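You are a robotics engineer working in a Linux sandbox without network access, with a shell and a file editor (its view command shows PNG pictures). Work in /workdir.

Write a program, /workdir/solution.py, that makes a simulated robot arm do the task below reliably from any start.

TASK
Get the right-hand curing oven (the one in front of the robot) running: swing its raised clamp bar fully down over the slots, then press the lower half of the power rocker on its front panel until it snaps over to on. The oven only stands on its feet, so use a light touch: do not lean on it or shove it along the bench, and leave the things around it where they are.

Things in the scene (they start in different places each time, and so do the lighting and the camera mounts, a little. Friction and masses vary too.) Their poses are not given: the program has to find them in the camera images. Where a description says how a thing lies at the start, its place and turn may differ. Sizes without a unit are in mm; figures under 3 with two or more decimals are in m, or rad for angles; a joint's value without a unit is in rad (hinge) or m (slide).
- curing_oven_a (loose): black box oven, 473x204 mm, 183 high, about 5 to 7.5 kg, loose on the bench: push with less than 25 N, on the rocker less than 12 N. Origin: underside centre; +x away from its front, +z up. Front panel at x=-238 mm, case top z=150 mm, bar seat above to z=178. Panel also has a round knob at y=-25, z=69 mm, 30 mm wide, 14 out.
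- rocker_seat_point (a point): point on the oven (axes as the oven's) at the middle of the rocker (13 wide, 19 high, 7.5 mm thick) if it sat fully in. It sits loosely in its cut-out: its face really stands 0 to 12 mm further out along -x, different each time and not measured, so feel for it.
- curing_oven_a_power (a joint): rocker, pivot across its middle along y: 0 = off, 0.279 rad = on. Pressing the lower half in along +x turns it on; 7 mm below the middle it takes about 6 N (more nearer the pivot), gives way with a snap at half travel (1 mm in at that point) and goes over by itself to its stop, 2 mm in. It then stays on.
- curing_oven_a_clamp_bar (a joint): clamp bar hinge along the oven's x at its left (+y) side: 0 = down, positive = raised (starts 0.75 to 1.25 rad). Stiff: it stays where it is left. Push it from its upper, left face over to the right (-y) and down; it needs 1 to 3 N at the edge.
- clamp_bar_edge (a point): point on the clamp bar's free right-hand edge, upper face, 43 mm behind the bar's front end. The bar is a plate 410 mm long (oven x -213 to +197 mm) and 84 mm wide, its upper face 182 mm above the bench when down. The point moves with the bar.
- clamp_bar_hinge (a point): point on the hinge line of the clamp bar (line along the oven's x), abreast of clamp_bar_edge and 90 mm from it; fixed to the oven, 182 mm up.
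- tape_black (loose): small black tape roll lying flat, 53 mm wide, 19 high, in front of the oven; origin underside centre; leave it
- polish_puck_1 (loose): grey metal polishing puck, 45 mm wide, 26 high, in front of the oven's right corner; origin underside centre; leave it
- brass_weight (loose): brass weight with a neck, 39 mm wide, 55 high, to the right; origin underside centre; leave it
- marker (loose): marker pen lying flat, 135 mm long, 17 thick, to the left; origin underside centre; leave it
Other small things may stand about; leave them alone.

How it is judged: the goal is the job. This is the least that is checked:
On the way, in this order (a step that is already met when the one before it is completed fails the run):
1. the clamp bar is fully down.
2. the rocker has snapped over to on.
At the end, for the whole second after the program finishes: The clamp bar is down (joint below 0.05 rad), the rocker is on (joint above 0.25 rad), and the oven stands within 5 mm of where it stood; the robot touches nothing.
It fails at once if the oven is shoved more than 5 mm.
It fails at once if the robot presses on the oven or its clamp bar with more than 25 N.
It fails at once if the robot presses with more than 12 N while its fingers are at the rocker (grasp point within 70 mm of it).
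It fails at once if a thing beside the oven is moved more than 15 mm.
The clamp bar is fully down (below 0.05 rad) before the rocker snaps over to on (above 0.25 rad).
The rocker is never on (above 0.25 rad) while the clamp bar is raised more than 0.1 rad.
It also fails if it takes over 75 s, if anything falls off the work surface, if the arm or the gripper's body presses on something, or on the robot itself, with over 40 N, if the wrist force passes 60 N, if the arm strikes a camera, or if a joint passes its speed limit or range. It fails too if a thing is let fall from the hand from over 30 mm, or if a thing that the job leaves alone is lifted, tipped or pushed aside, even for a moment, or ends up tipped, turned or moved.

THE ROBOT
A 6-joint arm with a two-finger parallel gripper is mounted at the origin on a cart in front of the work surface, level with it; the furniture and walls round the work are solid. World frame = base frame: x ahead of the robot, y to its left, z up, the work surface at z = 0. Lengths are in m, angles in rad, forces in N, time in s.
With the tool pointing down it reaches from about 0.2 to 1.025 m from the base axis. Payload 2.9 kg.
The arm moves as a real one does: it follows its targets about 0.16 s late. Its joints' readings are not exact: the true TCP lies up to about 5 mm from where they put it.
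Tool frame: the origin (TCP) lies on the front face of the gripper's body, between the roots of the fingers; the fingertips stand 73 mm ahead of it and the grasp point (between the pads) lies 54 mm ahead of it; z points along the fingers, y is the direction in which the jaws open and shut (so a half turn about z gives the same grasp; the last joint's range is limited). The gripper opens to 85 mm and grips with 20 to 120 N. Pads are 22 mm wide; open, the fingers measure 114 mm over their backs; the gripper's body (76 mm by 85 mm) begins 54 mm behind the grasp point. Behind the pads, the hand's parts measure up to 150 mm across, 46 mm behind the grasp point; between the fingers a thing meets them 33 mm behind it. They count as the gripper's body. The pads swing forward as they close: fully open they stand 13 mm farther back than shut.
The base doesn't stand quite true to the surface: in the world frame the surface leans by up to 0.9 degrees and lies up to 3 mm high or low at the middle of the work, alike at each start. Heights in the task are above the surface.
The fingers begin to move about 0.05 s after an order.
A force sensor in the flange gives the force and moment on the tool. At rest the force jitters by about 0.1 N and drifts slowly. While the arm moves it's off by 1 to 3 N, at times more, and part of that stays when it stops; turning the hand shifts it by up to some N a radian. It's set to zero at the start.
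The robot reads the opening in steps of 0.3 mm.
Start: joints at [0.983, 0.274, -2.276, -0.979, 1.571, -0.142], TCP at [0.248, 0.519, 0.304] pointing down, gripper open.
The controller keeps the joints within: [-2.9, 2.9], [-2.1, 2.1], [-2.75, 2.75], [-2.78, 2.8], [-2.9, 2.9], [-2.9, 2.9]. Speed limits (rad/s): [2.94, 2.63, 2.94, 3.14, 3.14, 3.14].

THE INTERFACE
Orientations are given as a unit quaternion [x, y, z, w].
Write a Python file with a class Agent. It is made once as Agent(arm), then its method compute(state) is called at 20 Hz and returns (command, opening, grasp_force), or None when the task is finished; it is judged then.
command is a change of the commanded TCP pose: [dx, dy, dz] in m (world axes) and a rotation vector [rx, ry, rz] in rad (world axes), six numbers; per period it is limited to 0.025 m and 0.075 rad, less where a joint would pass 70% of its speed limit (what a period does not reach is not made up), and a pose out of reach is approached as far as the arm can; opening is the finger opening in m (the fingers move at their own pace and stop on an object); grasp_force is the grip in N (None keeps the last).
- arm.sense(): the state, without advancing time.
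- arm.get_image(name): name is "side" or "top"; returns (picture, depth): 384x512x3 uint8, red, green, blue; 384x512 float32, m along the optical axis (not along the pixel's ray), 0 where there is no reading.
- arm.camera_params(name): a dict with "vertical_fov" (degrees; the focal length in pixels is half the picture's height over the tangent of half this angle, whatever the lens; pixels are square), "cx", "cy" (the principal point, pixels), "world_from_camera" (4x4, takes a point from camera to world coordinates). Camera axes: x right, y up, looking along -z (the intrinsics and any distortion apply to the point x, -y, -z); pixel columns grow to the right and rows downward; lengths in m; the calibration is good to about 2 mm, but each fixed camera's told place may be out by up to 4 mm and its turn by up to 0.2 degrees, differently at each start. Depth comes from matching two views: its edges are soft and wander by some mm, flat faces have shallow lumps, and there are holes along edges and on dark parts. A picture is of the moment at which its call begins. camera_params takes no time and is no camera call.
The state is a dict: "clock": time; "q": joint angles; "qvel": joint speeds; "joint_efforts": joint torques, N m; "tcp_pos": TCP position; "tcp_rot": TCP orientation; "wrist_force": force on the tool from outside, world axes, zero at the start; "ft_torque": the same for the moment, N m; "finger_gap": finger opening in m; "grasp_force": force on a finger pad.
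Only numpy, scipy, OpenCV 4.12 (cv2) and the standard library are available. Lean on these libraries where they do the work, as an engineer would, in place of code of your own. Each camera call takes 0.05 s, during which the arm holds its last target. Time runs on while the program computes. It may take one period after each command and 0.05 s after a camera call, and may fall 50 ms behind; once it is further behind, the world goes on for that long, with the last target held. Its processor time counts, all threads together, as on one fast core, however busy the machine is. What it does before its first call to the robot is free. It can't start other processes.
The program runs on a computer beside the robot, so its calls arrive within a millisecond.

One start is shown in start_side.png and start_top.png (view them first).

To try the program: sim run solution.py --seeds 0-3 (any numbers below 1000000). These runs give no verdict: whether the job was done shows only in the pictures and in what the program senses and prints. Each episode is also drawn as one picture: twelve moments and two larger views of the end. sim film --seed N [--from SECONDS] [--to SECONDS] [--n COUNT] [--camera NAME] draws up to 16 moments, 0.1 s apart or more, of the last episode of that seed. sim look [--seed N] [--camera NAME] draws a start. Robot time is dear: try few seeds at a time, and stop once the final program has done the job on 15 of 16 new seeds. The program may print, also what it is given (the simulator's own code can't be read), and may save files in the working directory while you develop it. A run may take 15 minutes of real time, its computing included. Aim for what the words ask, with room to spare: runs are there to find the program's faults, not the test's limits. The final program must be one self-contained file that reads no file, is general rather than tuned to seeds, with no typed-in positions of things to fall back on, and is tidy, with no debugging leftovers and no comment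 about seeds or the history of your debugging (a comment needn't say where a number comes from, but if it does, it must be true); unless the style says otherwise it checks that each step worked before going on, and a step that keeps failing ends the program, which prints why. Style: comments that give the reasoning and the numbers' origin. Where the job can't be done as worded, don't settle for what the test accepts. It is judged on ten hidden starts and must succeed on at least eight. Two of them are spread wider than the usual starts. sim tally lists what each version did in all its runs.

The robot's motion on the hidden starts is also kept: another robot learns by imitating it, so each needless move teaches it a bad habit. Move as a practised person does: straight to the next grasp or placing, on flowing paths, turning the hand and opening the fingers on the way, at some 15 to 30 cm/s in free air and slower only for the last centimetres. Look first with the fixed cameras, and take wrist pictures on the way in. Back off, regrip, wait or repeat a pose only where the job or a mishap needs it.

View /workdir/start_side.png

View /workdir/start_top.png

```bash
cd /workdir; ls -la; sim --help; sim run --help; sim look --help; sim film --help; nproc; python3 -V
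```

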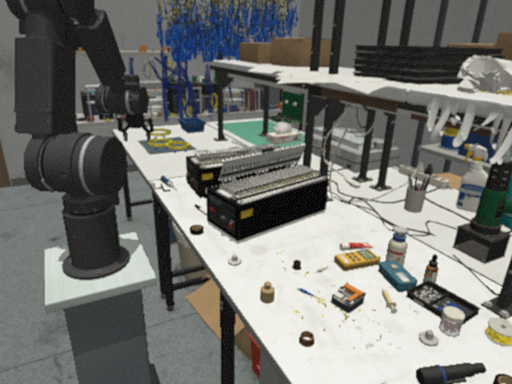

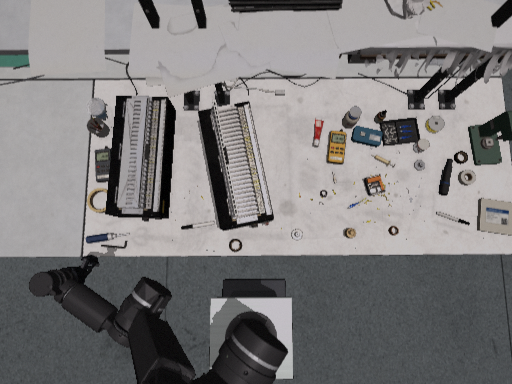

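```text
total 664
drwxr-xr-x  3 agent agent   4096 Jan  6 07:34 .
drwxr-xr-x 23 root  root    4096 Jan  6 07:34 ..
drwxr-xr-x  2 agent agent   4096 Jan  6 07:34 pics
-rw-r--r--  1 agent agent 361890 Jan  1  1970 start_side.png
-rw-r--r--  1 agent agent 300199 Jan  1  1970 start_top.png
usage: sim [-h] {run,look,film,tally} ...

positional arguments:
  {run,look,film,tally}

options:
  -h, --help            show this help message and exit
usage: sim run [-h] [--seeds SEEDS] [--film] program

positional arguments:
  program

options:
  -h, --help     show this help message and exit
  --seeds SEEDS
  --film
usage: sim look [-h] [--seed SEED] [--camera CAMERA]

options:
  -h, --help       show this help message and exit
  --seed SEED
  --camera CAMERA
usage: sim film [-h] [--seed SEED] [--from START] [--to STOP] [--n N]
                [--camera CAMERA]

options:
  -h, --help       show this help message and exit
  --seed SEED
  --from START
  --to STOP
  --n N
  --camera CAMERA
4
Python 3.13.15
```

```bash
cd /workdir; mkdir -p data; cat > cap.py <<'E'
import numpy as np, pickle, time, os
class Agent:
    def __init__(s, arm):
        s.arm=arm
    def compute(s, st):
        d={'st':st}
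        for n in ('top','side'):
            d[n]=[s.arm.get_image(n) for _ in range(3)]
            d[n+'_p']=s.arm.camera_params(n)
        import hashlib
        k=len(os.listdir('data'))
        fn='data/c_%d.pkl'%(time.time_ns())
        pickle.dump(d,open(fn,'wb'))
        print(fn,st,d['top_p'],d['side_p'])
        return None
E
time sim run cap.py --seeds 0-5; ls data pics; sim tally; python3 -c "import matplotlib; print(matplotlib.__version__)"
```

```text
seed 0: ran (1.6 s)
  peaks (forces smoothed over 0.04 s; joint_speed as a share of its limit): {'wrist_N': 0.02, 'joint_speed': 0.0}
  printed:
    data/c_1799220876119023817.pkl {'clock': 0.0, 'q': array([ 0.98269768,  0.2742855 , -2.27618427, -0.9784654 ,  1.57080037,
           -0.14231945]), 'qvel': array([ 6.73560390e-04, -3.82454132e-04, -1.29805595e-03, -6.35478390e-04,
           -1.00693505e-03,  7.16139057e-05]), 'joint_efforts': array([-2.97128441e-01, -3.92499509e+01,  2.81870235e+01, -8.60282034e+00,
           -5.54606114e-03,  4.51131303e-03]), 'tcp_pos': array([0.24778185, 0.51853768, 0.30339732]), 'tcp_rot': array([ 8.45919776e-01,  5.33309823e-01, -5.52301691e-04,  2.44551801e-04]), 'wrist_force': array([0., 0., 0.]), 'ft_torque': array([-8.70385650e-05, -1.22466042e-03,  7.40809822e-04]), 'grasp_force': 0.0, 'finger_gap': 0.08528} {'vertical_fov': 54.90909994244548, 'cx': 260.457935277927, 'cy': 191.14327924637618, 'world_from_camera': array([[ 0.0040837 ,  0.98899986, -0.14786004,  0.35500983],
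           [-0.99996071,  0.00520198,  0.00717716, -0.01983601],
           [ 0.00786738,  0.14782492,  0.98898225,  1.46997014],
           [ 0.        ,  0.        ,  0.        ,  1.        ]])} {'vertical_fov': 53.89742735255485, 'cx': 251.188986581082, 'cy': 191.99536569862812, 'world_from_camera': array([[ 0.87839938,  0.19385513, -0.43684633, -0.03900734],
           [-0.47725756,  0.30741994, -0.82323642, -1.1363172 ],
           [-0.02529333,  0.93161858,  0.36255631,  0.64852235],
           [ 0.        ,  0.        ,  0.        ,  1.        ]])}
seed 1: ran (1.6 s)
  peaks (forces smoothed over 0.04 s; joint_speed as a share of its limit): {'wrist_N': 0.02, 'joint_speed': 0.0}
  printed:
    data/c_1799220876483045628.pkl {'clock': 0.0, 'q': array([ 0.98270665,  0.27429371, -2.27619677, -0.97847433,  1.57080291,
           -0.14229574]), 'qvel': array([-0.00015718,  0.00020316, -0.00112087, -0.0001855 ,  0.00130476,
            0.00111982]), 'joint_efforts': array([-2.94724601e-01, -3.92644869e+01,  2.81925099e+01, -8.60117413e+00,
            6.70337114e-03,  1.04000629e-02]), 'tcp_pos': array([0.24777438, 0.51853636, 0.30338923]), 'tcp_rot': array([ 8.45923705e-01,  5.33303584e-01, -5.58197033e-04,  2.45810226e-04]), 'wrist_force': array([0., 0., 0.]), 'ft_torque': array([0.01419451, 0.00946246, 0.00534865]), 'grasp_force': 0.0, 'finger_gap': 0.08528} {'vertical_fov': 54.90909994244548, 'cx': 260.457935277927, 'cy': 191.14327924637618, 'world_from_camera': array([[-0.01915892,  0.99218187, -0.123321  ,  0.35723512],
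           [-0.99975386, -0.01763133,  0.01346664, -0.03129763],
           [ 0.01118705,  0.12354865,  0.99227546,  1.46711931],
           [ 0.        ,  0.        ,  0.        ,  1.        ]])} {'vertical_fov': 53.89742735255485, 'cx': 251.188986581082, 'cy': 191.99536569862812, 'world_from_camera': array([[ 0.88431819,  0.19525501, -0.42409529, -0.02128592],
           [-0.46666811,  0.34199141, -0.81563641, -1.1309899 ],
           [-0.01422015,  0.91919386,  0.39354851,  0.67130497],
           [ 0.        ,  0.        ,  0.        ,  1.        ]])}
seed 2: ran (1.6 s)
  peaks (forces smoothed over 0.04 s; joint_speed as a share of its limit): {'wrist_N': 0.02, 'joint_speed': 0.0}
  printed:
    data/c_1799220876339461165.pkl {'clock': 0.0, 'q': array([ 0.98271871,  0.27429402, -2.276191  , -0.97846624,  1.57079315,
           -0.14228855]), 'qvel': array([-0.00030699, -0.00054688,  0.00066891,  0.00029794,  0.00072266,
           -0.00081172]), 'joint_efforts': array([-2.97088619e-01, -3.92742582e+01,  2.81865903e+01, -8.60304133e+00,
           -4.54021842e-03, -7.90768601e-03]), 'tcp_pos': array([0.24777015, 0.51853967, 0.30338968]), 'tcp_rot': array([ 8.45922403e-01,  5.33305648e-01, -5.57405292e-04,  2.50803011e-04]), 'wrist_force': array([0., 0., 0.]), 'ft_torque': array([-0.0002179 ,  0.00206215,  0.00155506]), 'grasp_force': 0.0, 'finger_gap': 0.08528} {'vertical_fov': 54.90909994244548, 'cx': 260.457935277927, 'cy': 191.14327924637618, 'world_from_camera': array([[-2.88616986e-02,  9.89340612e-01, -1.42731062e-01,
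             3.41981445e-01],
           [-9.99583003e-01, -2.86955554e-02,  3.22273965e-03,
            -3.77164412e-02],
           [-9.07359861e-04,  1.42764557e-01,  9.89756262e-01,
             1.49392102e+00],
           [ 0.00000000e+00,  0.00000000e+00,  0.00000000e+00,
             1.00000000e+00]])} {'vertical_fov': 53.89742735255485, 'cx': 251.188986581082, 'cy': 191.99536569862812, 'world_from_camera': array([[ 0.88602155,  0.18608943, -0.4246605 , -0.01680505],
           [-0.46306405,  0.30937145, -0.83057871, -1.13730408],
           [-0.02318408,  0.93255564,  0.3602811 ,  0.66603513],
           [ 0.        ,  0.        ,  0.        ,  1.        ]])}
seed 3: ran (1.6 s)
  peaks (forces smoothed over 0.04 s; joint_speed as a share of its limit): {'wrist_N': 0.02, 'joint_speed': 0.0}
  printed:
    data/c_1799220876096603041.pkl {'clock': 0.0, 'q': array([ 0.98271002,  0.27429241, -2.27619996, -0.97846726,  1.57081497,
           -0.14230047]), 'qvel': array([-5.04828099e-04,  5.91619683e-04,  3.64456805e-05,  5.37073758e-04,
           -2.42574348e-04, -5.29610388e-04]), 'joint_efforts': array([-3.06366462e-01, -3.92906749e+01,  2.81840930e+01, -8.59060496e+00,
            6.90712122e-04, -1.51239105e-03]), 'tcp_pos': array([0.24776968, 0.51853612, 0.30338686]), 'tcp_rot': array([ 8.45921547e-01,  5.33307003e-01, -5.64742684e-04,  2.42128451e-04]), 'wrist_force': array([0., 0., 0.]), 'ft_torque': array([-0.01117455,  0.00175024,  0.00851864]), 'grasp_force': 0.0, 'finger_gap': 0.08528} {'vertical_fov': 54.90909994244548, 'cx': 260.457935277927, 'cy': 191.14327924637618, 'world_from_camera': array([[-1.24976945e-02,  9.91351719e-01, -1.30635284e-01,
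             3.57424206e-01],
           [-9.99921892e-01, -1.23736332e-02,  1.76136038e-03,
            -3.82934762e-02],
           [ 1.29694553e-04,  1.30647093e-01,  9.91428928e-01,
             1.48913122e+00],
           [ 0.00000000e+00,  0.00000000e+00,  0.00000000e+00,
             1.00000000e+00]])} {'vertical_fov': 53.89742735255485, 'cx': 251.188986581082, 'cy': 191.99536569862812, 'world_from_camera': array([[ 0.88799289,  0.15377104, -0.43338562, -0.03922892],
           [-0.4592967 ,  0.34308891, -0.81935129, -1.14067368],
           [ 0.02269729,  0.92663071,  0.37528704,  0.66259208],
           [ 0.        ,  0.        ,  0.        ,  1.        ]])}
seed 4: ran (1.6 s)
  peaks (forces smoothed over 0.04 s; joint_speed as a share of its limit): {'wrist_N': 0.02, 'joint_speed': 0.0}
  printed:
    data/c_1799220884863140112.pkl {'clock': 0.0, 'q': array([ 0.98270876,  0.27429409, -2.27619353, -0.97846007,  1.57080478,
           -0.14230108]), 'qvel': array([-5.84650714e-05,  2.75863144e-04, -4.36722477e-04, -6.71730865e-04,
           -5.59721775e-04,  3.57374805e-04]), 'joint_efforts': array([-2.99021816e-01, -3.92828590e+01,  2.81840433e+01, -8.59864541e+00,
           -1.44537448e-02, -5.98873206e-03]), 'tcp_pos': array([0.24777264, 0.51853644, 0.30338703]), 'tcp_rot': array([ 8.45921717e-01,  5.33306731e-01, -5.63781697e-04,  2.47280606e-04]), 'wrist_force': array([0., 0., 0.]), 'ft_torque': array([ 0.00198228, -0.00370752,  0.01734937]), 'grasp_force': 0.0, 'finger_gap': 0.08528} {'vertical_fov': 54.90909994244548, 'cx': 260.457935277927, 'cy': 191.14327924637618, 'world_from_camera': array([[-0.03126606,  0.98824762, -0.14962976,  0.35899348],
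           [-0.99946071, -0.02940905,  0.01460789, -0.03281467],
           [ 0.01003574,  0.1500058 ,  0.98863418,  1.46458454],
           [ 0.        ,  0.        ,  0.        ,  1.        ]])} {'vertical_fov': 53.89742735255485, 'cx': 251.188986581082, 'cy': 191.99536569862812, 'world_from_camera': array([[ 0.8816411 ,  0.16230665, -0.4431315 , -0.03217172],
           [-0.47163529,  0.33567938, -0.81540144, -1.12902784],
           [ 0.01640503,  0.92788787,  0.37249829,  0.67189307],
           [ 0.        ,  0.        ,  0.        ,  1.        ]])}
seed 5: ran (1.6 s)
  peaks (forces smoothed over 0.04 s; joint_speed as a share of its limit): {'wrist_N': 0.02, 'joint_speed': 0.0}
  printed:
    data/c_1799220884879927884.pkl {'clock': 0.0, 'q': array([ 0.98271069,  0.27428459, -2.27619587, -0.97848093,  1.57080648,
           -0.14231234]), 'qvel': array([ 3.99264364e-04,  1.25923692e-03, -6.80699228e-04, -1.20771904e-03,
            3.64993639e-04,  5.27256048e-05]), 'joint_efforts': array([-2.97925342e-01, -3.93031757e+01,  2.81729403e+01, -8.59353620e+00,
           -1.74289234e-02,  5.23806900e-03]), 'tcp_pos': array([0.24777271, 0.518539  , 0.30339641]), 'tcp_rot': array([ 8.45918206e-01,  5.33312317e-01, -5.51335558e-04,  2.40783978e-04]), 'wrist_force': array([0., 0., 0.]), 'ft_torque': array([-0.01669688, -0.00587248, -0.00142448]), 'grasp_force': 0.0, 'finger_gap': 0.08528} {'vertical_fov': 54.90909994244548, 'cx': 260.457935277927, 'cy': 191.14327924637618, 'world_from_camera': array([[-0.01831348,  0.98777904, -0.15478107,  0.33303592],
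           [-0.99980971, -0.01705172,  0.00947568, -0.03210277],
           [ 0.00672059,  0.15492515,  0.98790335,  1.49422387],
           [ 0.        ,  0.        ,  0.        ,  1.        ]])} {'vertical_fov': 53.89742735255485, 'cx': 251.188986581082, 'cy': 191.99536569862812, 'world_from_camera': array([[ 0.89492729,  0.18397749, -0.40651866, -0.00935975],
           [-0.44552407,  0.3178493 , -0.83694691, -1.14107306],
           [-0.02476772,  0.93012048,  0.36641841,  0.65602935],
           [ 0.        ,  0.        ,  0.        ,  1.        ]])}
6 run
data:
c_1799220876096603041.pkl
c_1799220876119023817.pkl
c_1799220876339461165.pkl
c_1799220876483045628.pkl
c_1799220884863140112.pkl
c_1799220884879927884.pkl

pics:
version 1, cap.py: 6 runs, on seeds 0-5; peak wrist force 0 N, highest fall 0 mm, largest shift of a thing to be left alone 0 mm
The program as it stands hasn't run.

real	0m21.064s
user	0m0.022s
sys	0m0.008s
Traceback (most recent call last):
  File "<string>", line 1, in <module>
    import matplotlib; print(matplotlib.__version__)
    ^^^^^^^^^^^^^^^^^
ModuleNotFoundError: No module named 'matplotlib'
```

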